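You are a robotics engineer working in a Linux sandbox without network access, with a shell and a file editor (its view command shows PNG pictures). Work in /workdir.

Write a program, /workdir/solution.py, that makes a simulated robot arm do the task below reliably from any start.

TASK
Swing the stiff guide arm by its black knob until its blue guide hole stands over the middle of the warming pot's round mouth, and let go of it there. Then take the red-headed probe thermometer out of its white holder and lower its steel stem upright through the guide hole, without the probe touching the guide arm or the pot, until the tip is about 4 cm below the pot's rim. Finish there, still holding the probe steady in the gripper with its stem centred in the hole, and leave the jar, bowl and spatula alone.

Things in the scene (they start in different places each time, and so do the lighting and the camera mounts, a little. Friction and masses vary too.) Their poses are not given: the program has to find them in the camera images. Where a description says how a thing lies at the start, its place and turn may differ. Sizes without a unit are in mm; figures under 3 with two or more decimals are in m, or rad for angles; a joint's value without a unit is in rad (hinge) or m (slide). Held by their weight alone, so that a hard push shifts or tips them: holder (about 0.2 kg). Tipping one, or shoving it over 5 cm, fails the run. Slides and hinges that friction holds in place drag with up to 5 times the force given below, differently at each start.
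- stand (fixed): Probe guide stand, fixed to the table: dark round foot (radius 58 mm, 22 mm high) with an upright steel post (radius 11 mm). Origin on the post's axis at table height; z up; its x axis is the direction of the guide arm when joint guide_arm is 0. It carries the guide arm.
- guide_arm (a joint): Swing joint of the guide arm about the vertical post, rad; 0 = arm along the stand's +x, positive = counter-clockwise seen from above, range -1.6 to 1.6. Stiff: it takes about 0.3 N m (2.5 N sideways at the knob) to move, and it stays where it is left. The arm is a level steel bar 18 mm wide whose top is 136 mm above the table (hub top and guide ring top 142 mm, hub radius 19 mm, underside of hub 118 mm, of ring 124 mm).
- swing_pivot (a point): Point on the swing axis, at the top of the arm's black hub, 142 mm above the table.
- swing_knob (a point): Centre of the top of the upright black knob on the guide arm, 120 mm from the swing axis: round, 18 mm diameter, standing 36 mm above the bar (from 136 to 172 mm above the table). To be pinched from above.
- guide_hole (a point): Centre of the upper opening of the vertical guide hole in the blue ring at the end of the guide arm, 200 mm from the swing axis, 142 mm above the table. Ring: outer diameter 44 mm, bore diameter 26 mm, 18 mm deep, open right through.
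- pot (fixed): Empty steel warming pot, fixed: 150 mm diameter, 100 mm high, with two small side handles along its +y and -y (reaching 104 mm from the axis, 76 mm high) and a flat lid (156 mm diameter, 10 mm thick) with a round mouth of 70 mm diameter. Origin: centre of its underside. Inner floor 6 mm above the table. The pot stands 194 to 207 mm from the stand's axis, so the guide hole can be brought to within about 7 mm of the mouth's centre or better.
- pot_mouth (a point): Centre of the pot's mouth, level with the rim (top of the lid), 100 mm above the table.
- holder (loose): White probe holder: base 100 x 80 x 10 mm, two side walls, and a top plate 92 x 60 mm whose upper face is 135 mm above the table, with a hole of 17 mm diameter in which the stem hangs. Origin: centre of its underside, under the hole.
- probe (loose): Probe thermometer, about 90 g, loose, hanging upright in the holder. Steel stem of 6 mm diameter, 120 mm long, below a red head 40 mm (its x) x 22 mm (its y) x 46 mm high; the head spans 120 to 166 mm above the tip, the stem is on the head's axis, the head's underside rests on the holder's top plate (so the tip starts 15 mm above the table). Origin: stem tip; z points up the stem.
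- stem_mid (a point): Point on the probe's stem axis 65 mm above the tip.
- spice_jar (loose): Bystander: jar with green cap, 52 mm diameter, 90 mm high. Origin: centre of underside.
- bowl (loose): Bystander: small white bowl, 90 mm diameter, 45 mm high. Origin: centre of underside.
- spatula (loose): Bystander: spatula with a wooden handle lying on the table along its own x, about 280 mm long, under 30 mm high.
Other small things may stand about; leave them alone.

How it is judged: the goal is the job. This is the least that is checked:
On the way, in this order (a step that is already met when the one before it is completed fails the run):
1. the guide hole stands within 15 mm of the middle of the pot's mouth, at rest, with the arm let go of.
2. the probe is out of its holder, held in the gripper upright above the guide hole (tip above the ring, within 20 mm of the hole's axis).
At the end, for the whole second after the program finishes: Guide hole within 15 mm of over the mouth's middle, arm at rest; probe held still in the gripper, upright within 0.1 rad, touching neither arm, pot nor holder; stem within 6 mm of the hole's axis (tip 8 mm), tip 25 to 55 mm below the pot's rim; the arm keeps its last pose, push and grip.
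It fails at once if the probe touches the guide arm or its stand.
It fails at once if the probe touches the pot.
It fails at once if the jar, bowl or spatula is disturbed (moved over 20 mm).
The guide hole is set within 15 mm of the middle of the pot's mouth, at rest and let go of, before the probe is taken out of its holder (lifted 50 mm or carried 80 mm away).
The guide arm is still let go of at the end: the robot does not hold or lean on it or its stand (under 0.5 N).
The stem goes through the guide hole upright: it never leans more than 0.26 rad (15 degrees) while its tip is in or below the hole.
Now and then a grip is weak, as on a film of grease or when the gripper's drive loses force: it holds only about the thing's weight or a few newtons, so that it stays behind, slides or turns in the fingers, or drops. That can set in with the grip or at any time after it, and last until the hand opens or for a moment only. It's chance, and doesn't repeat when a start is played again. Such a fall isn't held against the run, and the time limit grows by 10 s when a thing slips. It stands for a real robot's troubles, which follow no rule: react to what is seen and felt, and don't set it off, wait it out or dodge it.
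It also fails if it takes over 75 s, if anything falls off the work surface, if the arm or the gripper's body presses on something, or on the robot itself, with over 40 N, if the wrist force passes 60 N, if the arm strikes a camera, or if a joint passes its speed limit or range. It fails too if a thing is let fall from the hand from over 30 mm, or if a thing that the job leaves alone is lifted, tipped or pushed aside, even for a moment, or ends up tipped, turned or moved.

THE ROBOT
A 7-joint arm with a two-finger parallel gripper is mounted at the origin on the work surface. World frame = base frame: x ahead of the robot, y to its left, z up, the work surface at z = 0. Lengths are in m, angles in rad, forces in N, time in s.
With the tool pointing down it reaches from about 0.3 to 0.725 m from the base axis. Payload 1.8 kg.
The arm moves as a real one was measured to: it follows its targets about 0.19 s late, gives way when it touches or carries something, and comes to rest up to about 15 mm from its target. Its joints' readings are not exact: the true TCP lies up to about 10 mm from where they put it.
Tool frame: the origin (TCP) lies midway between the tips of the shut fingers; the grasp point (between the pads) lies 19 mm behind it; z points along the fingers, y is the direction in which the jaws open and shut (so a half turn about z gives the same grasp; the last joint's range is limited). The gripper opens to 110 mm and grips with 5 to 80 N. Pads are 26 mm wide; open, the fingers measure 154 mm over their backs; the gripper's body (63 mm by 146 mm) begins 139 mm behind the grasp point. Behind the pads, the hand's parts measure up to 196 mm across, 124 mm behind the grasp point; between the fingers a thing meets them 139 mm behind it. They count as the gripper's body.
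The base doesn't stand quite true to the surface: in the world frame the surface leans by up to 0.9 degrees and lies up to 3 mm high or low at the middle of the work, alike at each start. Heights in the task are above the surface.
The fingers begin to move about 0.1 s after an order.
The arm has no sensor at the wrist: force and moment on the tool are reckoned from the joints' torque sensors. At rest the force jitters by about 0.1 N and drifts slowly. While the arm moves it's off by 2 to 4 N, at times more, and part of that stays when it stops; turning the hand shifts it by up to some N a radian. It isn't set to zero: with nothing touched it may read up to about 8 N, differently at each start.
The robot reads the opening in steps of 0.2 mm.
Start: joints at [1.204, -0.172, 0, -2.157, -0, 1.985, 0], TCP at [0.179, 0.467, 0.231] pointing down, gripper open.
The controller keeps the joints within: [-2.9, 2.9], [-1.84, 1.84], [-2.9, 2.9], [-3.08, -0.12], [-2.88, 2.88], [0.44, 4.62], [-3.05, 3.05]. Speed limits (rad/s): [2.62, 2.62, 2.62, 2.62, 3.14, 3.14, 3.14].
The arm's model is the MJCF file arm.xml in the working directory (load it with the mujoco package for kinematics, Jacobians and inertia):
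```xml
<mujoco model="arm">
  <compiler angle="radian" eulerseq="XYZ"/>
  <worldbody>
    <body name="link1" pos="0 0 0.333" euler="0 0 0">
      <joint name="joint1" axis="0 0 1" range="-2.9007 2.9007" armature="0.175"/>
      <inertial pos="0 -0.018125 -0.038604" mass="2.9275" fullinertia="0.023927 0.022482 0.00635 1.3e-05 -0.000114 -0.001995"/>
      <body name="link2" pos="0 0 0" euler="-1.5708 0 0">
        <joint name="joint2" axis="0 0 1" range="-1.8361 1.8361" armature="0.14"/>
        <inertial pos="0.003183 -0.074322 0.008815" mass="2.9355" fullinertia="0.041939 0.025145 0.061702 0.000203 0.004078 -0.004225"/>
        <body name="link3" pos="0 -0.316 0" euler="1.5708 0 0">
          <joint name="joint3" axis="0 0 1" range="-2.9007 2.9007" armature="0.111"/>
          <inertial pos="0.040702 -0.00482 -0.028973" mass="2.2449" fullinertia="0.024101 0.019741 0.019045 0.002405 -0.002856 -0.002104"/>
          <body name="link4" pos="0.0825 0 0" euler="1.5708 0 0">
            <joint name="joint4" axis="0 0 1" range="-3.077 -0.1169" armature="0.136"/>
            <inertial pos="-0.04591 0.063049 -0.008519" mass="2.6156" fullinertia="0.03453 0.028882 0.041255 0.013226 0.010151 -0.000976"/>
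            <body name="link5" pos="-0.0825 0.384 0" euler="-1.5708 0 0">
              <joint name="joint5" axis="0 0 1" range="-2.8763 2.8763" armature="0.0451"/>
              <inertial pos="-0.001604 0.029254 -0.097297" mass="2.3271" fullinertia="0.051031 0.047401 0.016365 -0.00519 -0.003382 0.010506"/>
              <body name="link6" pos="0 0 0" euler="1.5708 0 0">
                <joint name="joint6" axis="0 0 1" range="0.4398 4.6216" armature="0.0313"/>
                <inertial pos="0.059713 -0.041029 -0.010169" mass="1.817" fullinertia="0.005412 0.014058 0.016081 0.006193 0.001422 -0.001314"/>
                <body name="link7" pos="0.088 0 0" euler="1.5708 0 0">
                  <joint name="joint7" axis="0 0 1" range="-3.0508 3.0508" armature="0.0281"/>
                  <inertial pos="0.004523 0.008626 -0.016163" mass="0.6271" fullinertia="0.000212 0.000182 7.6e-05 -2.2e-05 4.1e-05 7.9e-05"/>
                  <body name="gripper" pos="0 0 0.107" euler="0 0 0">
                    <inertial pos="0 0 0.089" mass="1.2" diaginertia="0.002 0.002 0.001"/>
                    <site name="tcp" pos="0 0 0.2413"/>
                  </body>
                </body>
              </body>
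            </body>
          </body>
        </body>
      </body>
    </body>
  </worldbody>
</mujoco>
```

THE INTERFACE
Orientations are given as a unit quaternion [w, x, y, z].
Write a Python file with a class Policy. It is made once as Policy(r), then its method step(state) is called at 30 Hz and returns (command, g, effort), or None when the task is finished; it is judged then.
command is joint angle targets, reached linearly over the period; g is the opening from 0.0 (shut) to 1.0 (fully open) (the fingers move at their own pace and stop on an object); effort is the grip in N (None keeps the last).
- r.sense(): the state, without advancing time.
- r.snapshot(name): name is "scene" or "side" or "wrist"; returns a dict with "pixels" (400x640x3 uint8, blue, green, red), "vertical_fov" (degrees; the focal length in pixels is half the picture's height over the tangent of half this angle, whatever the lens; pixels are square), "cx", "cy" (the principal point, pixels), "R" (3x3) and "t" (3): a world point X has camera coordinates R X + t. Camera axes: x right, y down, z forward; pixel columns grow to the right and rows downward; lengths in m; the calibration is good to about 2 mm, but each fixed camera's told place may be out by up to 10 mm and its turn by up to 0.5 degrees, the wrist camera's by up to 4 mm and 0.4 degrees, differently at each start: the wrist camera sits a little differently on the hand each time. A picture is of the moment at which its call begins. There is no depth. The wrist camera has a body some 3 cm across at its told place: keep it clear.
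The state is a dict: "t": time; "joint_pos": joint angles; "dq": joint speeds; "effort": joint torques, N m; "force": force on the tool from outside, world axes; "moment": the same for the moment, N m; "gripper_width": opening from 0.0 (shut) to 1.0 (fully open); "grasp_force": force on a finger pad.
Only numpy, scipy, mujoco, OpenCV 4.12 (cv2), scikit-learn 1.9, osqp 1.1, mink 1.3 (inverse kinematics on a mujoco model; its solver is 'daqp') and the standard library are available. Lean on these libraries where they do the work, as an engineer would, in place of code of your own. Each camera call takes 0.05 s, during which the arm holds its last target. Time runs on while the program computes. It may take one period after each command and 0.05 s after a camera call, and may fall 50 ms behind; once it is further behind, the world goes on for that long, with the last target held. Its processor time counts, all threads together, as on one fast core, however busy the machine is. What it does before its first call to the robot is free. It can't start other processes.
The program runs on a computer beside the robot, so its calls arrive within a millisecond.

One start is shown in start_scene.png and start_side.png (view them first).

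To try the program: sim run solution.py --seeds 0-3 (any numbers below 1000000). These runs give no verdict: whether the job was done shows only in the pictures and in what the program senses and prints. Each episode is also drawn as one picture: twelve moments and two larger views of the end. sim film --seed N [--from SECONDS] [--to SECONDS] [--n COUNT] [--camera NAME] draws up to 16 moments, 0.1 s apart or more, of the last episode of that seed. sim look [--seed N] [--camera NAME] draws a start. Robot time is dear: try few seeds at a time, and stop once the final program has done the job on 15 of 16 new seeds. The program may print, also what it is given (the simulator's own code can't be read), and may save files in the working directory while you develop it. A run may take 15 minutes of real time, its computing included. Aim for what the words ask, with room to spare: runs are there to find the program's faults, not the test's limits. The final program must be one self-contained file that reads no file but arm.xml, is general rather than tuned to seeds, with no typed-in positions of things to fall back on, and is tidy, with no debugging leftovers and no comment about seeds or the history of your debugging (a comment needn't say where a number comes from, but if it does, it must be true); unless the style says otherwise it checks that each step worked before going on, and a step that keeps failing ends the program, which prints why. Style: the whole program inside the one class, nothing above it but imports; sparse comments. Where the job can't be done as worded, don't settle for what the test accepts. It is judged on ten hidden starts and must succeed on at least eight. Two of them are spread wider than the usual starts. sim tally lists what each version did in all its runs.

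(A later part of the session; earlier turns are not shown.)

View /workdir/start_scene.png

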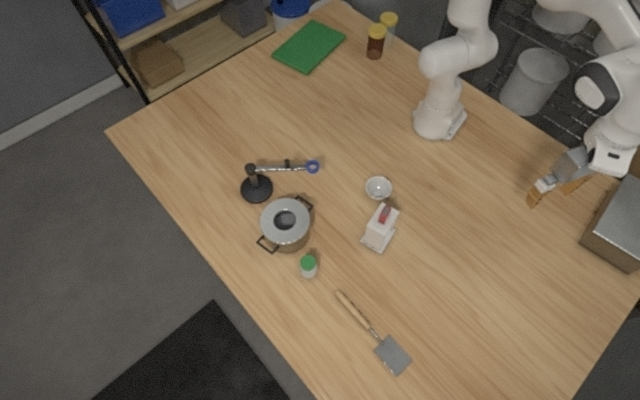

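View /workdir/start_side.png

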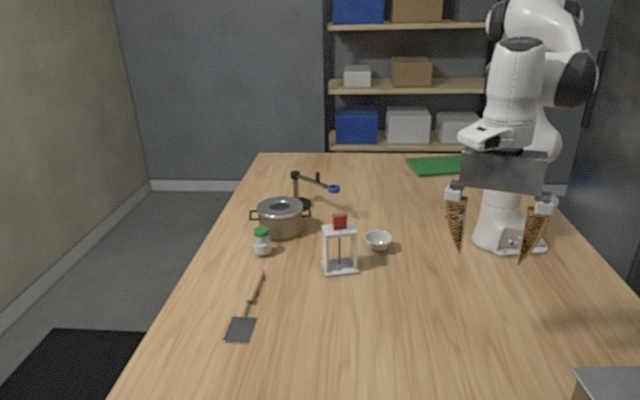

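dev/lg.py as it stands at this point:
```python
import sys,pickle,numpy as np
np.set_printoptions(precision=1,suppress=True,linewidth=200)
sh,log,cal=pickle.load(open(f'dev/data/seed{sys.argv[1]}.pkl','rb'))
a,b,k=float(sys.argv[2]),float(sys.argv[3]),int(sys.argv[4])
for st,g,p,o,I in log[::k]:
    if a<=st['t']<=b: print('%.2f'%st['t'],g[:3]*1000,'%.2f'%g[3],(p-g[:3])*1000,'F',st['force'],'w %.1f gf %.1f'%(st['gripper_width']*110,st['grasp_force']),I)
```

```bash
cd /workdir; python dev/show.py 8 '[0,1,2]'; python dev/lg.py 8 0 7 15 | cut -c1-100; python dev/lg.py 11 10 35 1 | awk '{for(i=1;i<=NF;i++) if($i=="gf" && $(i+1)>0 && $(i+1)<29) print}' | cut -c1-110
```

View /workdir/dev/m.png

```text
2 5.1 pot_edges [ 146.8 -709.2  -12. ] [0. 0. 0.] 0.21
0.00 [179.8 467.3 232. ] 1.20 [-0.  0. -0.] F [-0.5 -1.1  2. ] w 110.1 gf 0.0 [-0.  0.  0.  0. -0. -
0.68 [178.3 453.7 234.3] 1.17 [ 3.3  7.6 -0.9] F [0.8 0.2 1.1] w 110.1 gf 0.0 [ 0.2 -0.   0.1 -0.1  
1.18 [170.7 385.2 246.2] 1.00 [ 3.1 19.8 -2.5] F [-0.4  1.7  0.4] w 110.1 gf 0.0 [ 0.3 -0.1  0.3 -0.
1.68 [155.6 247.3 270.2] 0.67 [ 3.7 33.4 -4.2] F [-2.4  3.3  3. ] w 110.1 gf 0.0 [ 0.3  0.   0.3 -0.
2.17 [134.4  54.5 303.7] 0.20 [ 4.2 42.8 -6.8] F [-1.4  4.4  1.5] w 110.1 gf 0.0 [ 0.1  0.3  0.6 -0.
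2.67 [ 110.8 -161.1  341.2] -0.33 [ 15.  110.9 -20.8] F [-3.2  6.8  1.3] w 110.1 gf 0.0 [-1.   0.3  
3.17 [  88.8 -361.   376. ] -0.81 [19.7 88.3 10.5] F [-0. 11.  3.] w 110.1 gf 0.0 [-0.5  1.2 -0.7 -1
3.67 [  72.3 -511.1  402.1] -1.18 [  3.5  27.5 -36.5] F [ 4.1 11.1 -4.1] w 110.1 gf 0.0 [-0.3  3.  -
4.17 [  63.4 -592.7  416.3] -1.38 [-0.5 22.8 16.3] F [ 2.1 14.7  3.4] w 110.1 gf 0.0 [-0.4  1.2 -1.1
4.67 [  61.  -613.9  420. ] -1.43 [-1.1  2.6  3.5] F [ 4.  12.6  3.6] w 110.1 gf 0.0 [-0.6 -0.6 -0.9
23.58 [538.3 196.2 143.7] 1.65 [-0.4 -0.3  0. ] F [0.6 0.9 0.1] w 38.6 gf 20.1 [ 0.6 -0.6  0.7 -0.6  0.6 -0.3 
23.62 [538.3 196.2 143.9] 1.65 [-0.4 -0.3 -0.1] F [0.7 0.9 0.3] w 38.8 gf 19.7 [ 0.6 -0.6  0.7 -0.6  0.6 -0.3 
23.65 [538.3 196.2 144.3] 1.65 [-0.4 -0.3 -0.5] F [0.6 1.1 0.3] w 38.8 gf 19.6 [ 0.6 -0.6  0.7 -0.6  0.6 -0.3 
23.68 [538.3 196.2 144.8] 1.65 [-0.4 -0.3 -1. ] F [ 0.6  0.9 -0. ] w 38.8 gf 19.5 [ 0.6 -0.6  0.7 -0.6  0.6 -0
23.72 [538.3 196.2 145.5] 1.65 [-0.3 -0.3 -1.6] F [ 0.5  1.  -1.1] w 38.8 gf 19.5 [ 0.6 -0.6  0.7 -0.6  0.6 -0
23.75 [538.3 196.2 146.5] 1.65 [-0.3 -0.3 -2.5] F [ 0.3  1.  -1.6] w 38.8 gf 19.5 [ 0.6 -0.6  0.7 -0.6  0.6 -0
23.78 [538.3 196.2 150.3] 1.65 [-0.3 -0.3 -6. ] F [ 0.2  0.8 -2. ] w 38.8 gf 19.5 [ 0.6 -0.7  0.7 -0.6  0.6 -0
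23.87 [538.3 196.2 152.3] 1.65 [-0.6 -0.3 -6.4] F [-0.2  0.7 -2.4] w 38.8 gf 19.5 [ 0.6 -0.7  0.7 -0.6  0.6 -0
23.90 [538.3 196.2 154.6] 1.65 [-0.7 -0.4 -7.7] F [ 0.1  0.3 -2.9] w 38.8 gf 19.5 [ 0.6 -0.7  0.7 -0.5  0.6 -0
23.93 [538.3 196.2 157.3] 1.65 [-0.7 -0.3 -9.1] F [-0.6  1.  -3.6] w 38.8 gf 19.5 [ 0.6 -0.7  0.7 -0.5  0.6 -0
23.97 [538.3 196.2 160.2] 1.65 [ -0.8  -0.4 -10.4] F [ 0.3  0.6 -4.5] w 38.8 gf 19.5 [ 0.6 -0.8  0.7 -0.5  0.6
24.00 [538.3 196.2 163.5] 1.65 [ -0.9  -0.4 -11.3] F [-0.4  1.  -3.3] w 38.8 gf 19.5 [ 0.6 -0.8  0.7 -0.5  0.6
24.03 [538.3 196.2 167. ] 1.65 [ -1.   -0.4 -12.1] F [-0.4  0.7 -2.9] w 38.8 gf 19.5 [ 0.6 -0.8  0.7 -0.4  0.6
24.07 [538.3 196.2 177. ] 1.65 [ -1.   -0.4 -18.8] F [-0.9  0.9 -3.8] w 38.8 gf 19.5 [ 0.6 -0.9  0.7 -0.4  0.6
24.15 [538.3 196.2 181.5] 1.65 [ -0.7  -0.3 -13.3] F [ 0.   1.1 -2.6] w 38.8 gf 19.5 [ 0.6 -0.9  0.7 -0.4  0.6
24.18 [538.3 196.2 186.1] 1.65 [ -0.4  -0.2 -13.7] F [-0.3  2.  -2. ] w 38.8 gf 19.5 [ 0.6 -0.9  0.7 -0.4  0.6
24.22 [538.3 196.2 190.9] 1.65 [ -0.   -0.1 -14.2] F [ 0.2  1.6 -2.6] w 38.8 gf 19.5 [ 0.5 -0.9  0.7 -0.4  0.6
24.25 [538.3 196.2 195.8] 1.65 [ -0.   -0.1 -14.8] F [-0.   1.9 -2.8] w 38.8 gf 19.5 [ 0.5 -0.9  0.7 -0.3  0.6
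24.28 [538.3 196.2 200.9] 1.65 [ -0.2  -0.2 -15.2] F [-1.1  0.9 -2.3] w 38.8 gf 19.5 [ 0.5 -0.9  0.7 -0.3  0.6
24.32 [538.3 196.2 206.1] 1.65 [ -0.3  -0.2 -15.5] F [-1.3  1.6 -0.8] w 38.8 gf 19.5 [ 0.5 -0.9  0.7 -0.3  0.6
24.35 [538.3 196.2 219.2] 1.65 [ -0.5  -0.3 -23.5] F [-1.6  1.1 -1.7] w 38.8 gf 19.5 [ 0.5 -0.9  0.7 -0.3  0.6
24.43 [538.3 196.2 224.4] 1.65 [ -0.7  -0.4 -15.6] F [-1.1  0.8 -2.2] w 38.8 gf 19.5 [ 0.5 -0.9  0.7 -0.3  0.6
24.47 [538.3 196.2 229.6] 1.65 [ -0.5  -0.3 -15.7] F [-2.4  1.2 -0.6] w 38.8 gf 19.5 [ 0.5 -0.9  0.8 -0.3  0.6
24.50 [538.3 196.2 234.7] 1.65 [ -0.2  -0.2 -16. ] F [-1.   0.8 -2.3] w 38.8 gf 19.5 [ 0.5 -0.9  0.8 -0.3  0.6
24.53 [538.3 196.2 239.8] 1.65 [ -0.3  -0.2 -16.2] F [-0.4  0.6 -3.1] w 38.8 gf 19.5 [ 0.5 -0.9  0.8 -0.3  0.6
24.57 [538.3 196.2 244.7] 1.65 [ -0.4  -0.3 -16.1] F [ 0.3  0.7 -3.4] w 38.8 gf 19.5 [ 0.5 -0.9  0.8 -0.3  0.6
24.60 [538.3 196.2 256.1] 1.65 [ -0.4  -0.3 -22.6] F [-0.8  1.2 -2.4] w 38.8 gf 19.5 [ 0.5 -1.   0.8 -0.3  0.6
24.68 [538.3 196.2 260.3] 1.65 [ -0.5  -0.3 -14.2] F [-2.   1.  -2.1] w 38.8 gf 19.5 [ 0.5 -1.   0.8 -0.2  0.6
24.72 [538.3 196.2 264.3] 1.65 [ -0.3  -0.3 -13.4] F [-1.6  0.2 -2.4] w 38.8 gf 19.5 [ 0.5 -1.   0.8 -0.2  0.6
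24.75 [538.3 196.2 268. ] 1.65 [ -0.   -0.1 -12.6] F [-1.7  0.8 -3.4] w 38.8 gf 19.5 [ 0.5 -1.   0.8 -0.2  0.6
24.78 [538.3 196.2 271.4] 1.65 [  0.   -0.1 -11.8] F [-1.   0.2 -2.9] w 38.8 gf 19.5 [ 0.5 -1.   0.8 -0.2  0.6
24.82 [538.3 196.2 274.5] 1.65 [  0.   -0.1 -10.9] F [-0.8 -0.3 -4. ] w 38.8 gf 19.5 [ 0.5 -1.   0.8 -0.2  0.7
24.85 [538.3 196.2 281. ] 1.65 [ -0.   -0.1 -13.6] F [-0.2 -1.  -3.2] w 38.8 gf 19.5 [ 0.5 -1.   0.8 -0.2  0.7
24.93 [538.3 196.2 283.1] 1.65 [-0.1 -0.2 -7.1] F [ 0.3 -0.6 -3.8] w 38.8 gf 19.5 [ 0.5 -1.   0.8 -0.2  0.7 -0
24.97 [538.3 196.2 284.8] 1.65 [-0.1 -0.2 -6. ] F [-0.2  0.3 -2.9] w 38.8 gf 19.5 [ 0.5 -1.   0.8 -0.2  0.7 -0
25.00 [538.3 196.2 286.3] 1.65 [-0.  -0.2 -4.9] F [ 0.   0.  -3.2] w 38.8 gf 19.5 [ 0.5 -1.   0.8 -0.2  0.7 -0
25.03 [538.3 196.2 287.5] 1.65 [-0.  -0.2 -4. ] F [ 1.5  0.7 -2.9] w 38.8 gf 19.5 [ 0.5 -1.   0.8 -0.2  0.7 -0
25.07 [538.3 196.2 288.4] 1.65 [-0.1 -0.2 -3.2] F [ 1.   0.3 -2.9] w 38.8 gf 19.5 [ 0.5 -1.   0.8 -0.2  0.7 -0
25.10 [538.3 196.2 289.6] 1.65 [-0.1 -0.2 -3.1] F [ 0.9 -0.4 -3.4] w 38.8 gf 19.5 [ 0.5 -1.   0.8 -0.2  0.7 -0
25.18 [538.3 196.2 289.8] 1.65 [-0.2 -0.2 -1.2] F [ 0.5 -1.2 -3.5] w 38.8 gf 19.5 [ 0.5 -1.   0.8 -0.2  0.7 -0
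25.22 [538.3 196.2 289.9] 1.65 [-0.2 -0.2 -0.9] F [ 0.6 -1.3 -3.4] w 38.8 gf 19.5 [ 0.5 -1.   0.8 -0.2  0.7 -0
25.25 [538.3 196.2 289.9] 1.65 [-0.2 -0.2 -0.6] F [ 0.5 -1.1 -3.7] w 38.8 gf 19.5 [ 0.5 -1.   0.8 -0.2  0.7 -0
25.28 [538.3 196.2 289.9] 1.65 [-0.2 -0.2 -0.5] F [ 0.5 -1.4 -3.4] w 38.8 gf 19.5 [ 0.5 -1.   0.8 -0.2  0.7 -0
25.32 [538.3 196.2 289.9] 1.65 [-0.2 -0.2 -0.5] F [ 0.6 -1.4 -3.9] w 38.8 gf 19.5 [ 0.5 -1.1  0.8 -0.2  0.7 -0
25.40 [538.3 195.9 289.9] 1.65 [-0.2  0.  -0.5] F [ 0.4 -1.5 -3.6] w 38.8 gf 19.5 [ 0.5 -1.1  0.8 -0.2  0.7 -0
25.43 [538.3 195.4 289.9] 1.65 [-0.2  0.6 -0.5] F [ 0.5 -1.6 -4. ] w 38.8 gf 19.5 [ 0.5 -1.1  0.8 -0.2  0.7 -0
25.47 [538.2 194.3 289.9] 1.64 [-0.1  1.7 -0.5] F [ 0.3 -1.5 -3.3] w 38.8 gf 19.5 [ 0.5 -1.1  0.8 -0.2  0.7 -0
25.50 [538.1 192.5 289.9] 1.64 [ 0.   3.4 -0.5] F [ 0.2 -1.2 -3.7] w 38.8 gf 19.5 [ 0.5 -1.1  0.8 -0.2  0.7 -0
25.53 [538.  190.1 289.9] 1.64 [ 0.1  5.6 -0.5] F [ 0.  -1.4 -3.3] w 38.8 gf 19.5 [ 0.5 -1.1  0.8 -0.2  0.7 -0
25.57 [537.8 186.8 289.9] 1.63 [ 0.3  8.1 -0.4] F [ 0.1 -0.2 -3. ] w 38.8 gf 19.5 [ 0.4 -1.1  0.8 -0.2  0.7 -0
25.60 [537.  174.6 289.9] 1.61 [ 1.  18.9 -0.3] F [-0.1  1.  -2.1] w 38.8 gf 19.5 [ 0.4 -1.1  0.7 -0.2  0.7 -0
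25.68 [536.7 168.2 289.9] 1.60 [ 1.1 18.4 -0.1] F [ 0.2  3.  -0.2] w 38.8 gf 19.5 [ 0.3 -1.1  0.7 -0.2  0.7 -0
25.72 [536.2 160.7 289.9] 1.58 [ 1.3 21.7  0. ] F [-0.7  1.8  0.3] w 38.8 gf 19.5 [ 0.3 -1.1  0.6 -0.2  0.7 -0
25.75 [535.7 152.3 289.9] 1.57 [ 1.6 25.4  0.2] F [-0.1  3.6 -0.3] w 38.8 gf 19.5 [ 0.2 -1.2  0.6 -0.2  0.7 -0
25.78 [535.1 143.  289.9] 1.55 [ 1.9 28.8  0.4] F [-0.8  5.6 -1.3] w 38.8 gf 19.5 [ 0.2 -1.2  0.6 -0.2  0.7 -0
25.82 [534.5 132.8 289.9] 1.53 [ 2.1 31.5  0.4] F [-0.2  3.  -1.7] w 38.8 gf 19.5 [ 0.1 -1.2  0.5 -0.2  0.7 -0
25.85 [532.8 103.9 289.9] 1.48 [ 3.4 51.3  0.3] F [ 0.1  3.3 -1.8] w 38.8 gf 19.5 [ 0.  -1.2  0.5 -0.3  0.7 -0
25.93 [532.   91.2 289.9] 1.46 [ 2.7 36.4  0.2] F [ 1.4  2.2 -0.7] w 38.8 gf 19.5 [ 0.  -1.2  0.4 -0.3  0.7 -0
25.97 [531.2  77.8 289.9] 1.43 [ 2.7 37.9  0.2] F [-0.4 -0.7 -1.5] w 38.8 gf 19.5 [ 0.  -1.2  0.4 -0.3  0.7 -0
26.00 [530.4  64.  289.9] 1.41 [ 2.7 40.   0.2] F [-0.9  0.  -1.6] w 38.8 gf 19.5 [-0.  -1.2  0.4 -0.3  0.7 -0
26.03 [529.5  49.9 289.9] 1.38 [ 2.5 42.   0.2] F [-2.1  3.2 -2. ] w 38.8 gf 19.5 [-0.  -1.2  0.4 -0.3  0.7 -0
26.07 [528.6  35.3 289.9] 1.35 [ 2.5 43.2  0.1] F [-1.   2.9 -1.7] w 38.8 gf 19.5 [-0.  -1.2  0.4 -0.3  0.7 -0
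26.10 [526.4  -1.5 289.9] 1.29 [ 3.8 65.8  0.1] F [-2.6  4.  -1.4] w 38.8 gf 19.5 [-0.  -1.2  0.4 -0.3  0.7 -0
26.18 [525.5 -16.2 289.9] 1.26 [ 2.5 43.1 -0. ] F [-2.2  1.5 -2.2] w 38.8 gf 19.5 [-0.  -1.2  0.4 -0.3  0.7 -0
26.22 [524.7 -30.7 289.9] 1.23 [ 2.5 43.2 -0.1] F [-2.4 -1.7 -2.9] w 38.8 gf 19.5 [-0.  -1.1  0.4 -0.3  0.7 -0
26.25 [523.8 -45.  289.9] 1.21 [ 2.4 43.7 -0.2] F [-1.8  1.1 -2.5] w 38.8 gf 19.5 [-0.  -1.1  0.4 -0.3  0.7 -0
26.28 [523.  -58.8 289.9] 1.18 [ 2.2 43.9 -0.3] F [-2.9  1.4 -1.9] w 38.8 gf 19.5 [-0.1 -1.1  0.4 -0.2  0.7 -0
26.32 [522.2 -72.3 289.9] 1.16 [ 2.2 43.3 -0.4] F [-1.4  0.9 -0.6] w 38.8 gf 19.5 [-0.1 -1.1  0.3 -0.2  0.7 -0
26.35 [ 520.3 -103.2  289.9] 1.10 [ 3.2 60.  -0.5] F [-1.7  2.5 -2.4] w 38.8 gf 19.5 [-0.1 -1.1  0.3 -0.2  0.7
26.43 [ 519.6 -114.3  289.9] 1.08 [ 2.  36.2 -0.7] F [-0.2  0.3 -2.9] w 38.8 gf 19.5 [-0.1 -1.1  0.3 -0.2  0.7
26.47 [ 519.  -124.6  289.9] 1.06 [ 2.  33.7 -0.8] F [-1.7 -0.1 -2.7] w 38.8 gf 19.5 [-0.1 -1.2  0.3 -0.2  0.7
26.50 [ 518.4 -134.   289.9] 1.05 [ 2.  31.4 -0.9] F [-1.3  2.4 -1.3] w 38.8 gf 19.5 [-0.1 -1.2  0.3 -0.2  0.7
26.53 [ 517.9 -142.6  289.9] 1.03 [ 2.  29.1 -1. ] F [-1.8 -0.7 -2.3] w 38.8 gf 19.5 [-0.2 -1.2  0.2 -0.2  0.7
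26.57 [ 517.5 -150.2  289.9] 1.02 [ 2.1 26.4 -1. ] F [-1.4  0.8 -3.2] w 38.8 gf 19.5 [-0.2 -1.2  0.2 -0.2  0.7
26.60 [ 516.6 -165.   289.9] 0.99 [ 2.6 31.6 -0.9] F [-1.6 -0.3 -1.8] w 38.8 gf 19.5 [-0.2 -1.2  0.2 -0.2  0.7
26.68 [ 516.3 -169.3  289.9] 0.98 [ 1.9 15.4 -0.7] F [-2.6 -0.7 -2.2] w 38.8 gf 19.5 [-0.2 -1.3  0.2 -0.2  0.7
26.72 [ 516.1 -172.7  289.9] 0.98 [ 1.7 12.3 -0.5] F [-2.2 -0.3 -2.6] w 38.8 gf 19.5 [-0.2 -1.3  0.2 -0.2  0.7
26.75 [ 516.  -175.3  289.9] 0.97 [ 1.4  9.5 -0.4] F [-0.9  1.9 -1.9] w 38.8 gf 19.5 [-0.1 -1.3  0.2 -0.2  0.7
26.78 [ 515.8 -177.2  289.9] 0.97 [ 1.2  6.9 -0.3] F [-1.6 -1.5 -1.8] w 38.8 gf 19.5 [-0.1 -1.3  0.2 -0.2  0.7
26.82 [ 515.8 -178.4  289.9] 0.97 [ 0.9  4.8 -0.2] F [-1.7  0.4 -1.1] w 38.8 gf 19.5 [-0.1 -1.3  0.2 -0.2  0.7
26.85 [ 515.7 -179.3  289.9] 0.96 [ 0.6  3.5 -0. ] F [-1.7  0.8 -1.3] w 38.8 gf 19.5 [-0.1 -1.3  0.2 -0.2  0.7
26.93 [ 515.7 -179.4  289.9] 0.96 [0.1 0.8 0.2] F [-2.1  0.5 -2.3] w 38.8 gf 19.5 [-0.1 -1.3  0.2 -0.2  0.7 -0
26.97 [ 515.7 -179.4  289.7] 0.96 [0.  0.5 0.5] F [-1.9  0.7 -2.5] w 38.8 gf 19.5 [-0.1 -1.3  0.2 -0.2  0.7 -0
27.00 [ 515.7 -179.4  288.5] 0.96 [0.  0.6 1.7] F [-1.4  1.4 -2.4] w 38.8 gf 19.5 [-0.1 -1.3  0.1 -0.2  0.7 -0
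27.03 [ 515.7 -179.4  286.4] 0.96 [0.1 0.7 3.7] F [-1.8  1.2 -2.5] w 38.8 gf 19.5 [-0.1 -1.3  0.1 -0.2  0.7 -0
27.07 [ 515.7 -179.4  284.2] 0.96 [0.1 0.8 5.9] F [-1.7  1.7 -2.1] w 38.8 gf 19.5 [-0.1 -1.3  0.1 -0.2  0.7 -0
27.10 [ 515.7 -179.4  282. ] 0.96 [0.  0.8 7.6] F [-2.2  1.1 -0.5] w 38.8 gf 19.5 [-0.2 -1.3  0.1 -0.3  0.7 -0
27.18 [ 515.7 -179.4  282. ] 0.96 [0.1 0.7 2.6] F [-0.3  0.5 -1.8] w 38.8 gf 19.5 [-0.2 -1.3  0.  -0.3  0.7 -0
27.22 [ 515.7 -179.4  282. ] 0.96 [-0.1  0.8 -0.2] F [-1.1  0.5 -1.7] w 38.8 gf 19.5 [-0.2 -1.3  0.  -0.2  0.7
27.25 [ 515.7 -179.4  282. ] 0.96 [-0.3  0.9 -2.5] F [-0.8  0.6 -2.3] w 38.8 gf 19.5 [-0.2 -1.3  0.  -0.2  0.7
27.28 [ 515.7 -179.4  282. ] 0.96 [-0.8  1.1 -3.8] F [-1.7  1.3 -3. ] w 38.8 gf 19.5 [-0.2 -1.3 -0.  -0.2  0.7
27.32 [ 515.7 -179.4  282. ] 0.96 [-0.9  1.1 -4. ] F [ 0.1  0.5 -0.8] w 38.8 gf 19.5 [-0.2 -1.4 -0.  -0.1  0.7
27.35 [ 515.7 -179.4  282. ] 0.96 [-0.7  1.  -3.6] F [-0.7  1.4 -0.9] w 38.8 gf 19.5 [-0.2 -1.4 -0.1 -0.   0.7
27.43 [ 515.7 -179.4  282. ] 0.96 [ 0.1  0.7 -2.3] F [-1.2  1.3 -1.5] w 38.8 gf 19.5 [-0.2 -1.5 -0.1  0.   0.7
27.47 [ 515.7 -179.4  282. ] 0.96 [ 0.5  0.6 -1.8] F [-1.1  1.2 -1.6] w 38.8 gf 19.5 [-0.2 -1.5 -0.1  0.   0.7
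27.50 [ 515.7 -179.4  282. ] 0.96 [ 0.8  0.5 -1.3] F [-0.9  1.1 -1.9] w 38.8 gf 19.5 [-0.3 -1.5 -0.1  0.1  0.7
27.53 [ 515.7 -179.4  282. ] 0.96 [ 1.1  0.4 -0.9] F [-1.   1.3 -2.2] w 38.8 gf 19.5 [-0.3 -1.5 -0.1  0.1  0.7
27.57 [ 515.7 -179.4  282. ] 0.96 [ 1.3  0.3 -0.7] F [-1.5  0.6 -2.6] w 38.8 gf 19.5 [-0.3 -1.5 -0.2  0.1  0.7
27.60 [ 515.7 -179.4  282. ] 0.96 [ 1.4  0.3 -0.6] F [-1.4  0.4 -2.4] w 38.8 gf 19.5 [-0.3 -1.5 -0.2  0.1  0.7
27.68 [ 515.7 -179.4  282. ] 0.96 [ 1.4  0.3 -0.6] F [-1.5  0.3 -2.6] w 38.8 gf 19.5 [-0.3 -1.5 -0.2  0.1  0.7
27.72 [ 515.7 -179.3  282. ] 0.96 [ 1.4  0.3 -0.6] F [-1.4  0.2 -2.7] w 38.8 gf 19.5 [-0.3 -1.5 -0.3  0.1  0.7
27.80 [ 515.8 -179.2  282. ] 0.96 [ 1.3  0.2 -0.6] F [-1.5  0.2 -2.6] w 38.8 gf 19.5 [-0.3 -1.5 -0.3  0.1  0.7
27.83 [ 515.9 -179.   282.1] 0.96 [ 1.2 -0.  -0.7] F [-1.5  0.2 -2.9] w 38.8 gf 19.5 [-0.4 -1.5 -0.3  0.1  0.7
27.87 [ 516.1 -178.7  282.2] 0.96 [ 1.  -0.4 -0.8] F [-1.4  0.2 -2.6] w 38.8 gf 19.5 [-0.4 -1.6 -0.3  0.2  0.7
27.95 [ 516.1 -178.7  282.3] 0.96 [-0.   0.  -0.6] F [-2.2 -0.1 -2.7] w 38.8 gf 19.5 [-0.4 -1.6 -0.4  0.2  0.7
27.98 [ 516.1 -178.7  282.3] 0.96 [-0.7  0.4 -0.2] F [-2.4  0.5 -2.3] w 38.8 gf 19.5 [-0.4 -1.6 -0.4  0.2  0.7
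28.02 [ 516.1 -178.7  282.3] 0.96 [-1.1  0.6  0.3] F [-2.3  0.7 -2.3] w 38.8 gf 19.5 [-0.4 -1.5 -0.4  0.2  0.7
28.05 [ 516.1 -178.7  282.3] 0.96 [-1.1  0.6  0.7] F [-1.9  0.9 -1.6] w 38.8 gf 19.5 [-0.4 -1.5 -0.4  0.2  0.7
28.08 [ 516.1 -178.7  282.3] 0.96 [-1.   0.5  0.9] F [-2.2  0.7 -1.5] w 38.8 gf 19.5 [-0.4 -1.5 -0.4  0.2  0.7
28.12 [ 516.1 -178.7  282.3] 0.96 [-1.   0.5  0.9] F [-2.2  0.8 -1.9] w 38.8 gf 19.5 [-0.4 -1.5 -0.4  0.1  0.7
28.20 [ 516.1 -178.7  282.3] 0.96 [-1.   0.5  0.9] F [-2.2  0.7 -1.8] w 38.8 gf 19.5 [-0.3 -1.5 -0.4  0.1  0.7
28.23 [ 516.1 -178.7  282.3] 0.96 [-1.   0.5  0.9] F [-1.9  0.9 -1.4] w 38.8 gf 19.5 [-0.3 -1.5 -0.4  0.1  0.7
28.27 [ 516.1 -178.7  282.3] 0.96 [-1.   0.5  0.9] F [-2.2  0.6 -1.2] w 38.8 gf 19.5 [-0.3 -1.5 -0.4  0.1  0.7
28.30 [ 516.1 -178.7  282.3] 0.96 [-1.   0.5  0.9] F [-2.3  0.8 -1.4] w 38.8 gf 19.5 [-0.3 -1.5 -0.4  0.1  0.7
28.33 [ 516.1 -178.7  282.3] 0.96 [-1.   0.5  0.9] F [-2.   0.9 -0.9] w 38.8 gf 19.5 [-0.3 -1.4 -0.4  0.1  0.7
28.37 [ 516.1 -178.7  282.3] 0.96 [-1.   0.5  0.9] F [-2.1  0.9 -1.2] w 38.8 gf 19.5 [-0.3 -1.4 -0.5  0.1  0.7
28.45 [ 516.1 -178.7  282.3] 0.96 [-1.   0.5  0.9] F [-2.4  1.  -1.3] w 38.8 gf 19.5 [-0.3 -1.4 -0.5  0.1  0.7
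28.48 [ 516.1 -178.7  282.3] 0.96 [-1.   0.5  0.9] F [-2.6  1.2 -1.3] w 38.8 gf 19.5 [-0.3 -1.4 -0.5  0.1  0.7
28.52 [ 516.1 -178.7  282.3] 0.96 [-1.   0.5  0.8] F [-2.5  1.3 -1.1] w 38.8 gf 19.5 [-0.3 -1.4 -0.5  0.   0.7
28.60 [ 516.1 -178.7  282.3] 0.96 [-1.   0.5  0.8] F [-2.6  1.3 -1.1] w 38.8 gf 19.5 [-0.3 -1.4 -0.5  0.   0.7
28.63 [ 516.1 -178.6  282.5] 0.96 [-1.   0.5  0.6] F [-2.6  1.1 -1.4] w 38.8 gf 19.5 [-0.3 -1.3 -0.5  0.   0.7
28.72 [ 516.1 -178.6  282.6] 0.96 [-1.   0.5  0.5] F [-2.6  1.3 -1.4] w 38.8 gf 19.5 [-0.3 -1.3 -0.5  0.   0.7
28.75 [ 516.1 -178.6  282.6] 0.96 [-1.   0.5  0.5] F [-2.6  1.2 -1.3] w 38.8 gf 19.5 [-0.3 -1.3 -0.5  0.   0.7
28.78 [ 516.1 -178.6  282.6] 0.96 [-1.   0.5  0.6] F [-2.5  1.2 -1.2] w 38.8 gf 19.5 [-0.3 -1.3 -0.5  0.   0.7
28.82 [ 516.1 -178.6  282.6] 0.96 [-1.   0.5  0.6] F [-2.6  1.2 -1.1] w 38.8 gf 19.5 [-0.3 -1.3 -0.5  0.   0.7
28.85 [ 516.1 -178.6  282.6] 0.96 [-1.   0.5  0.6] F [-2.6  1.1 -1.4] w 38.8 gf 19.5 [-0.3 -1.3 -0.5  0.   0.7
28.88 [ 516.1 -178.6  282.6] 0.96 [-1.   0.5  0.6] F [-2.5  1.1 -1.2] w 38.8 gf 19.5 [-0.3 -1.3 -0.6 -0.   0.7
28.92 [ 516.1 -178.6  282.6] 0.96 [-1.   0.5  0.6] F [-2.6  1.1 -1.2] w 38.8 gf 19.5 [-0.3 -1.3 -0.6 -0.   0.7
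29.00 [ 516.1 -178.6  282.6] 0.96 [-1.   0.5  0.6] F [-2.8  0.9 -1.1] w 38.8 gf 19.5 [-0.3 -1.3 -0.6 -0.   0.7
29.03 [ 516.1 -178.6  282.6] 0.96 [-1.   0.5  0.6] F [-2.7  1.  -1.2] w 38.8 gf 19.5 [-0.3 -1.2 -0.6 -0.   0.7
29.07 [ 516.1 -178.6  282.6] 0.96 [-1.   0.5  0.6] F [-2.7  0.9 -1.1] w 38.8 gf 19.5 [-0.3 -1.2 -0.6 -0.   0.7
29.10 [ 516.1 -178.6  282.6] 0.96 [-1.   0.5  0.6] F [-2.8  0.9 -1.2] w 38.8 gf 19.5 [-0.3 -1.2 -0.6 -0.   0.7
29.13 [ 516.1 -178.6  282.6] 0.96 [-1.   0.5  0.6] F [-2.8  0.9 -1.2] w 38.8 gf 19.5 [-0.2 -1.2 -0.6 -0.   0.7
29.17 [ 516.1 -178.6  282.6] 0.96 [-1.   0.5  0.6] F [-2.9  0.9 -1.1] w 38.8 gf 19.5 [-0.2 -1.2 -0.6 -0.   0.7
29.20 [ 516.1 -178.6  282.6] 0.96 [-1.   0.5  0.6] F [-2.9  0.9 -1.2] w 38.8 gf 19.5 [-0.2 -1.2 -0.6 -0.   0.7
29.28 [ 516.1 -178.6  282.6] 0.96 [-1.   0.5  0.6] F [-2.9  0.9 -1. ] w 38.8 gf 19.5 [-0.2 -1.2 -0.6 -0.   0.7
29.32 [ 516.1 -178.6  282.5] 0.96 [-1.   0.5  0.6] F [-3.   0.9 -0.9] w 38.8 gf 19.5 [-0.2 -1.2 -0.6 -0.1  0.7
29.40 [ 516.1 -178.6  282.3] 0.96 [-1.   0.5  0.8] F [-3.   0.9 -1.1] w 38.8 gf 19.5 [-0.2 -1.2 -0.7 -0.1  0.7
29.43 [ 516.1 -178.6  281.8] 0.96 [-1.   0.5  1.3] F [-3.   0.8 -1. ] w 38.8 gf 19.5 [-0.2 -1.2 -0.7 -0.1  0.7
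29.47 [ 516.1 -178.6  278.8] 0.96 [-1.   0.5  4.4] F [-3.   0.9 -0.9] w 38.8 gf 19.5 [-0.2 -1.1 -0.7 -0.1  0.7
29.55 [ 516.1 -178.6  276.8] 0.96 [-0.1  0.1  5.8] F [-2.4  0.8  0.2] w 38.8 gf 19.5 [-0.2 -1.1 -0.7 -0.1  0.7
29.58 [ 516.1 -178.6  274.4] 0.96 [ 0.4 -0.1  7.5] F [-3.   0.8 -0.4] w 38.8 gf 19.5 [-0.2 -1.1 -0.7 -0.1  0.7
29.62 [ 516.1 -178.6  271.6] 0.96 [ 0.8 -0.2  9.2] F [-3.   0.6 -0.1] w 38.8 gf 19.5 [-0.2 -1.1 -0.7 -0.1  0.7
29.65 [ 516.1 -178.6  268.6] 0.96 [ 1.1 -0.3 10.5] F [-3.5  0.8  1.5] w 38.8 gf 19.5 [-0.2 -1.  -0.7 -0.2  0.7
29.68 [ 516.1 -178.6  265.5] 0.96 [ 1.3 -0.5 11.3] F [-3.5 -0.1  0.5] w 38.8 gf 19.5 [-0.2 -1.  -0.7 -0.2  0.7
29.72 [ 516.1 -178.7  262.2] 0.96 [ 1.3 -0.5 11.4] F [-2.7  1.1 -0.6] w 38.8 gf 19.5 [-0.2 -1.  -0.7 -0.2  0.7
29.75 [ 516.1 -178.7  254.3] 0.96 [ 1.1 -0.4 15.7] F [-1.7  1.2 -1. ] w 38.8 gf 19.5 [-0.2 -1.  -0.7 -0.2  0.7
29.83 [ 516.1 -178.7  251.5] 0.96 [ 0.5 -0.2  8.3] F [-1.9  1.1 -1.4] w 38.8 gf 19.5 [-0.2 -1.  -0.7 -0.2  0.7
29.87 [ 516.1 -178.7  249. ] 0.96 [ 0.2 -0.1  6.9] F [-1.6  1.1 -1.9] w 38.8 gf 19.5 [-0.1 -1.  -0.7 -0.2  0.7
29.90 [ 516.1 -178.7  246.9] 0.96 [-0.2  0.   5.4] F [-1.7  1.5 -1.7] w 38.8 gf 19.5 [-0.1 -1.  -0.7 -0.2  0.7
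29.93 [ 516.1 -178.7  245.3] 0.96 [-0.2  0.   3.9] F [-2.7  0.4 -2. ] w 38.8 gf 19.5 [-0.1 -1.  -0.7 -0.2  0.7
29.97 [ 516.1 -178.7  244.1] 0.96 [-0.1 -0.   2.4] F [-2.7  1.4 -1.8] w 38.8 gf 19.5 [-0.1 -1.1 -0.7 -0.1  0.7
30.00 [ 516.1 -178.7  243.3] 0.96 [ 0.1 -0.1  1.2] F [-2.2  1.6 -1.6] w 38.8 gf 19.5 [-0.1 -1.1 -0.7 -0.1  0.7
30.03 [ 516.1 -178.7  242.7] 0.96 [ 0.3 -0.2  0.3] F [-3.1  1.8 -2. ] w 38.8 gf 19.5 [-0.1 -1.2 -0.7 -0.1  0.7
30.12 [ 516.1 -178.7  242.7] 0.96 [ 0.8 -0.3 -0.8] F [-3.6  1.7 -1.1] w 38.8 gf 19.5 [-0.1 -1.2 -0.7 -0.1  0.7
30.15 [ 516.1 -178.7  242.7] 0.96 [ 1.  -0.4 -0.8] F [-3.8  1.5 -0.8] w 38.8 gf 19.5 [-0.1 -1.2 -0.7 -0.1  0.7
30.18 [ 516.1 -178.7  242.7] 0.96 [ 1.2 -0.5 -0.7] F [-3.8  1.5 -1.2] w 38.8 gf 19.5 [-0.1 -1.2 -0.7 -0.1  0.7
30.22 [ 516.1 -178.7  242.7] 0.96 [ 1.2 -0.5 -0.7] F [-4.   1.6 -1.2] w 38.8 gf 19.5 [-0.1 -1.2 -0.8 -0.1  0.7
30.25 [ 516.1 -178.7  242.7] 0.96 [ 1.2 -0.5 -0.7] F [-4.   1.5 -0.9] w 38.8 gf 19.5 [-0.1 -1.2 -0.8 -0.1  0.7
30.28 [ 516.1 -178.7  242.7] 0.96 [ 1.2 -0.5 -0.7] F [-4.   1.5 -1.1] w 38.8 gf 19.5 [-0.1 -1.3 -0.8 -0.1  0.7
30.32 [ 516.1 -178.7  242.7] 0.96 [ 1.2 -0.5 -0.7] F [-4.1  1.5 -1. ] w 38.8 gf 19.5 [-0.1 -1.3 -0.8 -0.   0.7
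30.40 [ 516.1 -178.7  242.7] 0.96 [ 1.2 -0.5 -0.7] F [-3.9  1.4 -1. ] w 38.8 gf 19.5 [-0.  -1.3 -0.8 -0.   0.7
30.43 [ 516.1 -178.7  242.7] 0.96 [ 1.2 -0.5 -0.7] F [-3.9  1.5 -0.8] w 38.8 gf 19.5 [-0.  -1.3 -0.8 -0.   0.7
30.47 [ 516.1 -178.7  242.7] 0.96 [ 1.2 -0.5 -0.7] F [-3.8  1.4 -1. ] w 38.8 gf 19.5 [-0.  -1.3 -0.8 -0.   0.7
30.50 [ 516.1 -178.7  242.7] 0.96 [ 1.2 -0.5 -0.7] F [-3.9  1.5 -0.9] w 38.8 gf 19.5 [-0.  -1.3 -0.8 -0.   0.7
30.53 [ 516.1 -178.7  242.7] 0.96 [ 1.2 -0.5 -0.7] F [-3.8  1.6 -1.1] w 38.8 gf 19.5 [-0.  -1.3 -0.8 -0.   0.7
30.57 [ 516.1 -178.7  242.7] 0.96 [ 1.2 -0.5 -0.7] F [-3.7  1.6 -0.9] w 38.8 gf 19.5 [-0.  -1.3 -0.8 -0.   0.7
30.60 [ 516.1 -178.7  242.7] 0.96 [ 1.2 -0.5 -0.7] F [-3.6  1.7 -0.9] w 38.8 gf 19.5 [-0.  -1.4 -0.8 -0.   0.7
30.68 [ 516.1 -178.7  242.7] 0.96 [ 1.2 -0.5 -0.7] F [-3.7  1.7 -0.9] w 38.8 gf 19.5 [ 0.  -1.4 -0.8 -0.   0.7
30.77 [ 516.1 -178.7  242.7] 0.96 [ 1.2 -0.5 -0.7] F [-3.7  1.7 -0.9] w 38.8 gf 19.5 [ 0.  -1.4 -0.8 -0.   0.7
30.80 [ 516.  -178.7  242.7] 0.96 [ 1.2 -0.5 -0.7] F [-3.6  1.8 -1.1] w 38.8 gf 19.5 [ 0.  -1.4 -0.8 -0.   0.7
30.83 [ 516.  -178.8  242.7] 0.96 [ 1.3 -0.4 -0.7] F [-3.5  1.8 -0.9] w 38.8 gf 19.5 [ 0.  -1.4 -0.8 -0.   0.7
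30.87 [ 516.  -178.8  242.7] 0.96 [ 1.3 -0.4 -0.7] F [-3.7  1.8 -0.9] w 38.8 gf 19.5 [ 0.  -1.5 -0.8 -0.   0.7
30.95 [ 516.  -178.8  242.7] 0.96 [ 1.2 -0.6 -0.6] F [-3.2  1.4 -1. ] w 38.8 gf 19.5 [ 0.1 -1.5 -0.8 -0.   0.7
30.98 [ 516.  -178.8  242.7] 0.96 [ 1.2 -0.6 -0.5] F [-3.1  1.3 -0.9] w 38.8 gf 19.5 [ 0.1 -1.5 -0.8 -0.   0.7
31.02 [ 516.  -178.8  242.7] 0.96 [ 1.2 -0.7 -0.5] F [-3.1  1.4 -0.8] w 38.8 gf 19.5 [ 0.1 -1.5 -0.8 -0.   0.7
31.05 [ 516.  -178.8  242.7] 0.96 [ 1.2 -0.8 -0.5] F [-3.3  1.3 -0.8] w 38.8 gf 19.5 [ 0.1 -1.5 -0.8 -0.   0.7
31.08 [ 516.  -178.8  242.7] 0.96 [ 1.2 -0.8 -0.5] F [-3.2  1.4 -1. ] w 38.8 gf 19.5 [ 0.1 -1.5 -0.8 -0.   0.7
31.12 [ 516.  -178.8  242.7] 0.96 [ 1.2 -0.8 -0.5] F [-3.1  1.4 -0.8] w 38.8 gf 19.5 [ 0.1 -1.5 -0.8 -0.   0.7
31.20 [ 516.  -178.8  242.7] 0.96 [ 1.2 -0.8 -0.5] F [-3.2  1.4 -0.8] w 38.8 gf 19.5 [ 0.1 -1.5 -0.8 -0.   0.7
31.23 [ 516.  -178.8  242.7] 0.96 [ 1.2 -0.8 -0.5] F [-3.3  1.5 -0.9] w 38.8 gf 19.5 [ 0.1 -1.5 -0.8 -0.   0.7
31.27 [ 516.  -178.8  242.7] 0.96 [ 1.2 -0.8 -0.5] F [-3.3  1.4 -1. ] w 38.8 gf 19.5 [ 0.1 -1.5 -0.8 -0.   0.7
31.30 [ 516.  -178.8  242.7] 0.96 [ 1.2 -0.8 -0.5] F [-3.4  1.4 -0.9] w 38.8 gf 19.5 [ 0.1 -1.6 -0.8 -0.   0.7
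31.33 [ 516.  -178.8  242.7] 0.96 [ 1.2 -0.8 -0.5] F [-3.4  1.4 -1. ] w 38.8 gf 19.5 [ 0.1 -1.6 -0.8 -0.   0.7
31.37 [ 516.  -178.8  242.7] 0.96 [ 1.2 -0.8 -0.5] F [-3.4  1.4 -1. ] w 38.8 gf 19.5 [ 0.1 -1.6 -0.8 -0.   0.7
31.45 [ 516.  -178.8  242.7] 0.96 [ 1.2 -0.8 -0.5] F [-3.3  1.5 -1. ] w 38.8 gf 19.5 [ 0.1 -1.6 -0.8 -0.   0.7
31.48 [ 516.  -178.8  242.7] 0.96 [ 1.2 -0.8 -0.5] F [-3.4  1.5 -1.1] w 38.8 gf 19.5 [ 0.2 -1.6 -0.8 -0.   0.7
31.57 [ 516.  -178.8  242.7] 0.96 [ 1.2 -0.8 -0.5] F [-3.3  1.5 -1.1] w 38.8 gf 19.5 [ 0.2 -1.6 -0.8 -0.   0.7
31.60 [ 516.  -178.8  242.7] 0.96 [ 1.2 -0.8 -0.5] F [-3.2  1.4 -1.1] w 38.8 gf 19.5 [ 0.2 -1.6 -0.8 -0.   0.7
31.63 [ 515.9 -178.8  242.7] 0.96 [ 1.2 -0.8 -0.5] F [-3.2  1.4 -1. ] w 38.8 gf 19.5 [ 0.2 -1.7 -0.8 -0.   0.7
31.72 [ 515.9 -178.8  242.7] 0.96 [ 1.3 -0.8 -0.4] F [-3.   1.6 -1. ] w 38.8 gf 19.5 [ 0.2 -1.7 -0.8 -0.   0.7
31.75 [ 515.9 -178.8  242.7] 0.96 [ 1.3 -0.8 -0.3] F [-3.   1.6 -0.9] w 38.8 gf 19.5 [ 0.2 -1.7 -0.8 -0.   0.7
31.78 [ 515.9 -178.8  242.7] 0.96 [ 1.3 -0.8 -0.2] F [-2.9  1.6 -1. ] w 38.8 gf 19.5 [ 0.2 -1.7 -0.8 -0.   0.7
31.82 [ 515.9 -178.8  242.7] 0.96 [ 1.3 -0.8 -0. ] F [-2.6  1.3 -1.1] w 38.8 gf 19.5 [ 0.2 -1.7 -0.8 -0.   0.7
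31.85 [ 515.9 -178.8  242.7] 0.96 [ 1.3 -0.8  0. ] F [-2.6  1.3 -1. ] w 38.8 gf 19.5 [ 0.2 -1.7 -0.8 -0.   0.7
31.88 [ 515.9 -178.8  242.7] 0.96 [ 1.3 -0.8  0. ] F [-2.5  1.3 -1.2] w 38.8 gf 19.5 [ 0.2 -1.7 -0.8 -0.   0.7
31.92 [ 515.9 -178.8  242.7] 0.96 [ 1.3 -0.8  0. ] F [-2.5  1.2 -1.1] w 38.8 gf 19.5 [ 0.2 -1.7 -0.8 -0.1  0.7
32.00 [ 515.9 -178.8  242.7] 0.96 [ 1.3 -0.8  0. ] F [-2.5  1.2 -1.2] w 38.8 gf 19.5 [ 0.2 -1.7 -0.8 -0.1  0.7
32.03 [ 515.9 -178.8  242.7] 0.96 [ 1.3 -0.8  0. ] F [-2.6  1.4 -1.1] w 38.8 gf 19.5 [ 0.3 -1.7 -0.8 -0.1  0.7
32.07 [ 515.9 -178.8  242.7] 0.96 [ 1.3 -0.8  0. ] F [-2.5  1.3 -1.3] w 38.8 gf 19.5 [ 0.3 -1.7 -0.8 -0.1  0.7
32.10 [ 515.9 -178.8  242.7] 0.96 [ 1.3 -0.8  0. ] F [-2.5  1.1 -1. ] w 38.8 gf 19.5 [ 0.3 -1.7 -0.8 -0.1  0.7
32.13 [ 515.9 -178.8  242.7] 0.96 [ 1.3 -0.8  0. ] F [-2.5  1.1 -1.2] w 38.8 gf 19.5 [ 0.3 -1.7 -0.8 -0.1  0.7
32.17 [ 515.9 -178.8  242.7] 0.96 [ 1.3 -0.8  0. ] F [-2.6  1.1 -1.2] w 38.8 gf 19.5 [ 0.3 -1.7 -0.8 -0.1  0.7
32.20 [ 515.9 -178.8  242.7] 0.96 [ 1.3 -0.8  0. ] F [-2.6  1.1 -1.2] w 38.8 gf 19.5 [ 0.3 -1.7 -0.8 -0.1  0.7
32.28 [ 515.9 -178.8  242.7] 0.96 [ 1.3 -0.8  0. ] F [-2.5  1.2 -1.1] w 38.8 gf 19.5 [ 0.3 -1.7 -0.8 -0.1  0.7
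32.37 [ 515.9 -178.8  242.6] 0.96 [ 1.3 -0.8  0.1] F [-2.5  1.  -1.2] w 38.8 gf 19.5 [ 0.3 -1.7 -0.8 -0.1  0.7
32.40 [ 515.9 -178.8  242.3] 0.96 [ 1.3 -0.8  0.4] F [-2.5  1.1 -1.3] w 38.8 gf 19.5 [ 0.3 -1.7 -0.8 -0.1  0.7
32.43 [ 515.9 -178.8  241.9] 0.96 [ 1.3 -0.8  0.9] F [-2.6  1.  -1.3] w 38.8 gf 19.5 [ 0.3 -1.7 -0.8 -0.1  0.7
32.47 [ 515.9 -178.8  239.4] 0.96 [ 1.3 -0.8  3.3] F [-2.5  1.2 -1.1] w 38.8 gf 19.5 [ 0.3 -1.7 -0.8 -0.1  0.7
32.55 [ 515.9 -178.8  237.9] 0.96 [ 0.7 -0.6  4.1] F [-2.8  1.2 -0.8] w 38.8 gf 19.5 [ 0.4 -1.7 -0.8 -0.2  0.7
32.58 [ 515.9 -178.9  236.1] 0.96 [ 0.2 -0.4  5.2] F [-2.8  0.9 -0.6] w 38.8 gf 19.5 [ 0.4 -1.7 -0.8 -0.2  0.7
32.62 [ 515.9 -178.9  234. ] 0.96 [-0.5 -0.2  6.6] F [-1.9  1.1  0.6] w 38.8 gf 19.5 [ 0.4 -1.7 -0.8 -0.2  0.7
32.65 [ 515.9 -178.9  231.6] 0.96 [-1.3  0.1  7.9] F [-1.8  0.8  1.1] w 38.8 gf 19.5 [ 0.4 -1.6 -0.8 -0.2  0.7
32.68 [ 515.9 -178.9  229. ] 0.96 [-2.1  0.4  8.9] F [-1.   0.8 -0. ] w 38.8 gf 19.5 [ 0.4 -1.6 -0.8 -0.2  0.8
32.72 [ 516.  -178.9  226.1] 0.96 [-2.8  0.7  9.8] F [-1.4  1.2  0.2] w 38.8 gf 19.5 [ 0.4 -1.6 -0.8 -0.2  0.8
32.75 [ 516.  -178.9  218.3] 0.96 [-3.1  0.9 15.3] F [-1.5  0.7  0.4] w 38.8 gf 19.5 [ 0.4 -1.5 -0.8 -0.2  0.8
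32.83 [ 516. -179.  215.] 0.96 [-2.9  0.8 11.4] F [-2.   1.9 -0.5] w 38.8 gf 19.5 [ 0.4 -1.5 -0.8 -0.3  0.8 -0
32.87 [ 516.  -179.   211.7] 0.96 [-2.8  0.8 11.5] F [-2.3  1.9 -1.5] w 38.8 gf 19.5 [ 0.4 -1.5 -0.8 -0.3  0.8
32.90 [ 516.  -179.   208.5] 0.96 [-2.8  0.8 11.5] F [-2.4  2.  -1. ] w 38.8 gf 19.5 [ 0.4 -1.4 -0.8 -0.3  0.8
32.93 [ 516.  -179.   205.3] 0.96 [-2.5  0.7 11.3] F [-1.7  2.4 -0.3] w 38.8 gf 19.5 [ 0.4 -1.4 -0.8 -0.3  0.8
32.97 [ 516.  -179.   202.3] 0.96 [-2.1  0.6 10.9] F [-1.4  1.8 -0.5] w 38.8 gf 19.5 [ 0.4 -1.4 -0.8 -0.3  0.8
33.00 [ 516.  -179.1  199.5] 0.96 [-1.9  0.5 10.1] F [-1.7  1.4 -0.2] w 38.8 gf 19.5 [ 0.4 -1.4 -0.8 -0.3  0.8
33.03 [ 516.  -179.1  193.4] 0.96 [-1.7  0.4 12.7] F [-2.1  1.1 -1.7] w 38.8 gf 19.5 [ 0.4 -1.3 -0.8 -0.3  0.8
33.12 [ 516.  -179.1  191.4] 0.96 [-1.5  0.3  6.5] F [-2.8  1.2 -1.5] w 38.8 gf 19.5 [ 0.4 -1.3 -0.8 -0.2  0.8
33.15 [ 516.  -179.1  189.7] 0.96 [-1.6  0.3  5.4] F [-2.9  0.9 -1.7] w 38.8 gf 19.5 [ 0.4 -1.4 -0.8 -0.2  0.8
33.18 [ 516.  -179.1  188.4] 0.96 [-1.7  0.4  4.4] F [-3.3  1.8 -2. ] w 38.8 gf 19.5 [ 0.5 -1.4 -0.8 -0.2  0.8
33.22 [ 516.  -179.1  187.4] 0.96 [-1.6  0.4  3.5] F [-3.3  1.7 -2.5] w 38.8 gf 19.5 [ 0.5 -1.4 -0.8 -0.2  0.8
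33.25 [ 516.  -179.1  186.6] 0.96 [-1.5  0.3  2.7] F [-2.8  0.7 -2.9] w 38.8 gf 19.5 [ 0.5 -1.4 -0.8 -0.2  0.8
33.28 [ 516.  -179.1  186.1] 0.96 [-1.4  0.3  2. ] F [-3.1  0.7 -2.9] w 38.8 gf 19.5 [ 0.5 -1.4 -0.8 -0.2  0.8
33.32 [ 516.  -179.1  185.7] 0.96 [-1.2  0.2  1.7] F [-2.7  0.5 -3.1] w 38.8 gf 19.5 [ 0.5 -1.4 -0.8 -0.2  0.8
33.40 [ 516.  -179.1  185.7] 0.96 [-0.9  0.1  1. ] F [-2.6  0.3 -2.6] w 38.8 gf 19.5 [ 0.5 -1.4 -0.8 -0.2  0.8
33.43 [ 516.  -179.1  185.7] 0.96 [-0.8  0.   1. ] F [-2.6  0.2 -2.4] w 38.8 gf 19.5 [ 0.5 -1.3 -0.8 -0.2  0.8
33.47 [ 516.  -179.1  185.7] 0.96 [-0.7  0.   1. ] F [-2.4  0.3 -2.3] w 38.8 gf 19.5 [ 0.5 -1.3 -0.8 -0.2  0.8
33.50 [ 516.  -179.1  185.7] 0.96 [-0.7  0.   1. ] F [-2.7  0.6 -2.7] w 38.8 gf 19.5 [ 0.5 -1.3 -0.8 -0.2  0.8
33.53 [ 516.  -179.1  185.7] 0.96 [-0.7  0.   1. ] F [-2.2  0.6 -2.6] w 38.8 gf 19.5 [ 0.5 -1.3 -0.8 -0.2  0.8
33.57 [ 516.  -179.1  185.7] 0.96 [-0.7  0.   1. ] F [-2.2  0.5 -2.7] w 38.8 gf 19.5 [ 0.5 -1.3 -0.8 -0.2  0.8
33.60 [ 516.  -179.1  185.7] 0.96 [-0.7  0.1  1. ] F [-2.3  0.3 -2.7] w 38.8 gf 19.5 [ 0.5 -1.3 -0.8 -0.3  0.8
33.68 [ 516.  -179.1  185.7] 0.96 [-0.6  0.1  1. ] F [-2.4  0.4 -2.7] w 38.8 gf 19.5 [ 0.5 -1.2 -0.8 -0.3  0.8
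33.72 [ 516.  -179.1  185.7] 0.96 [-0.6  0.1  1. ] F [-2.3  0.4 -2.4] w 38.8 gf 19.5 [ 0.5 -1.2 -0.8 -0.3  0.8
33.75 [ 516.  -179.1  185.7] 0.96 [-0.6  0.2  1. ] F [-2.3  0.4 -2.6] w 38.8 gf 19.5 [ 0.5 -1.2 -0.8 -0.3  0.8
33.78 [ 516.  -179.1  185.7] 0.96 [-0.6  0.2  1. ] F [-2.4  0.3 -2.6] w 38.8 gf 19.5 [ 0.5 -1.2 -0.8 -0.3  0.8
33.82 [ 516.  -179.1  185.7] 0.96 [-0.6  0.2  1. ] F [-2.4  0.4 -2.5] w 38.8 gf 19.5 [ 0.5 -1.2 -0.8 -0.3  0.8
33.85 [ 516.  -179.1  185.7] 0.96 [-0.6  0.2  1. ] F [-2.4  0.4 -2.4] w 38.8 gf 19.5 [ 0.5 -1.2 -0.8 -0.3  0.8
33.88 [ 516.  -179.1  185.7] 0.96 [-0.6  0.1  1. ] F [-2.3  0.3 -2.5] w 38.8 gf 19.5 [ 0.5 -1.1 -0.8 -0.3  0.8
```

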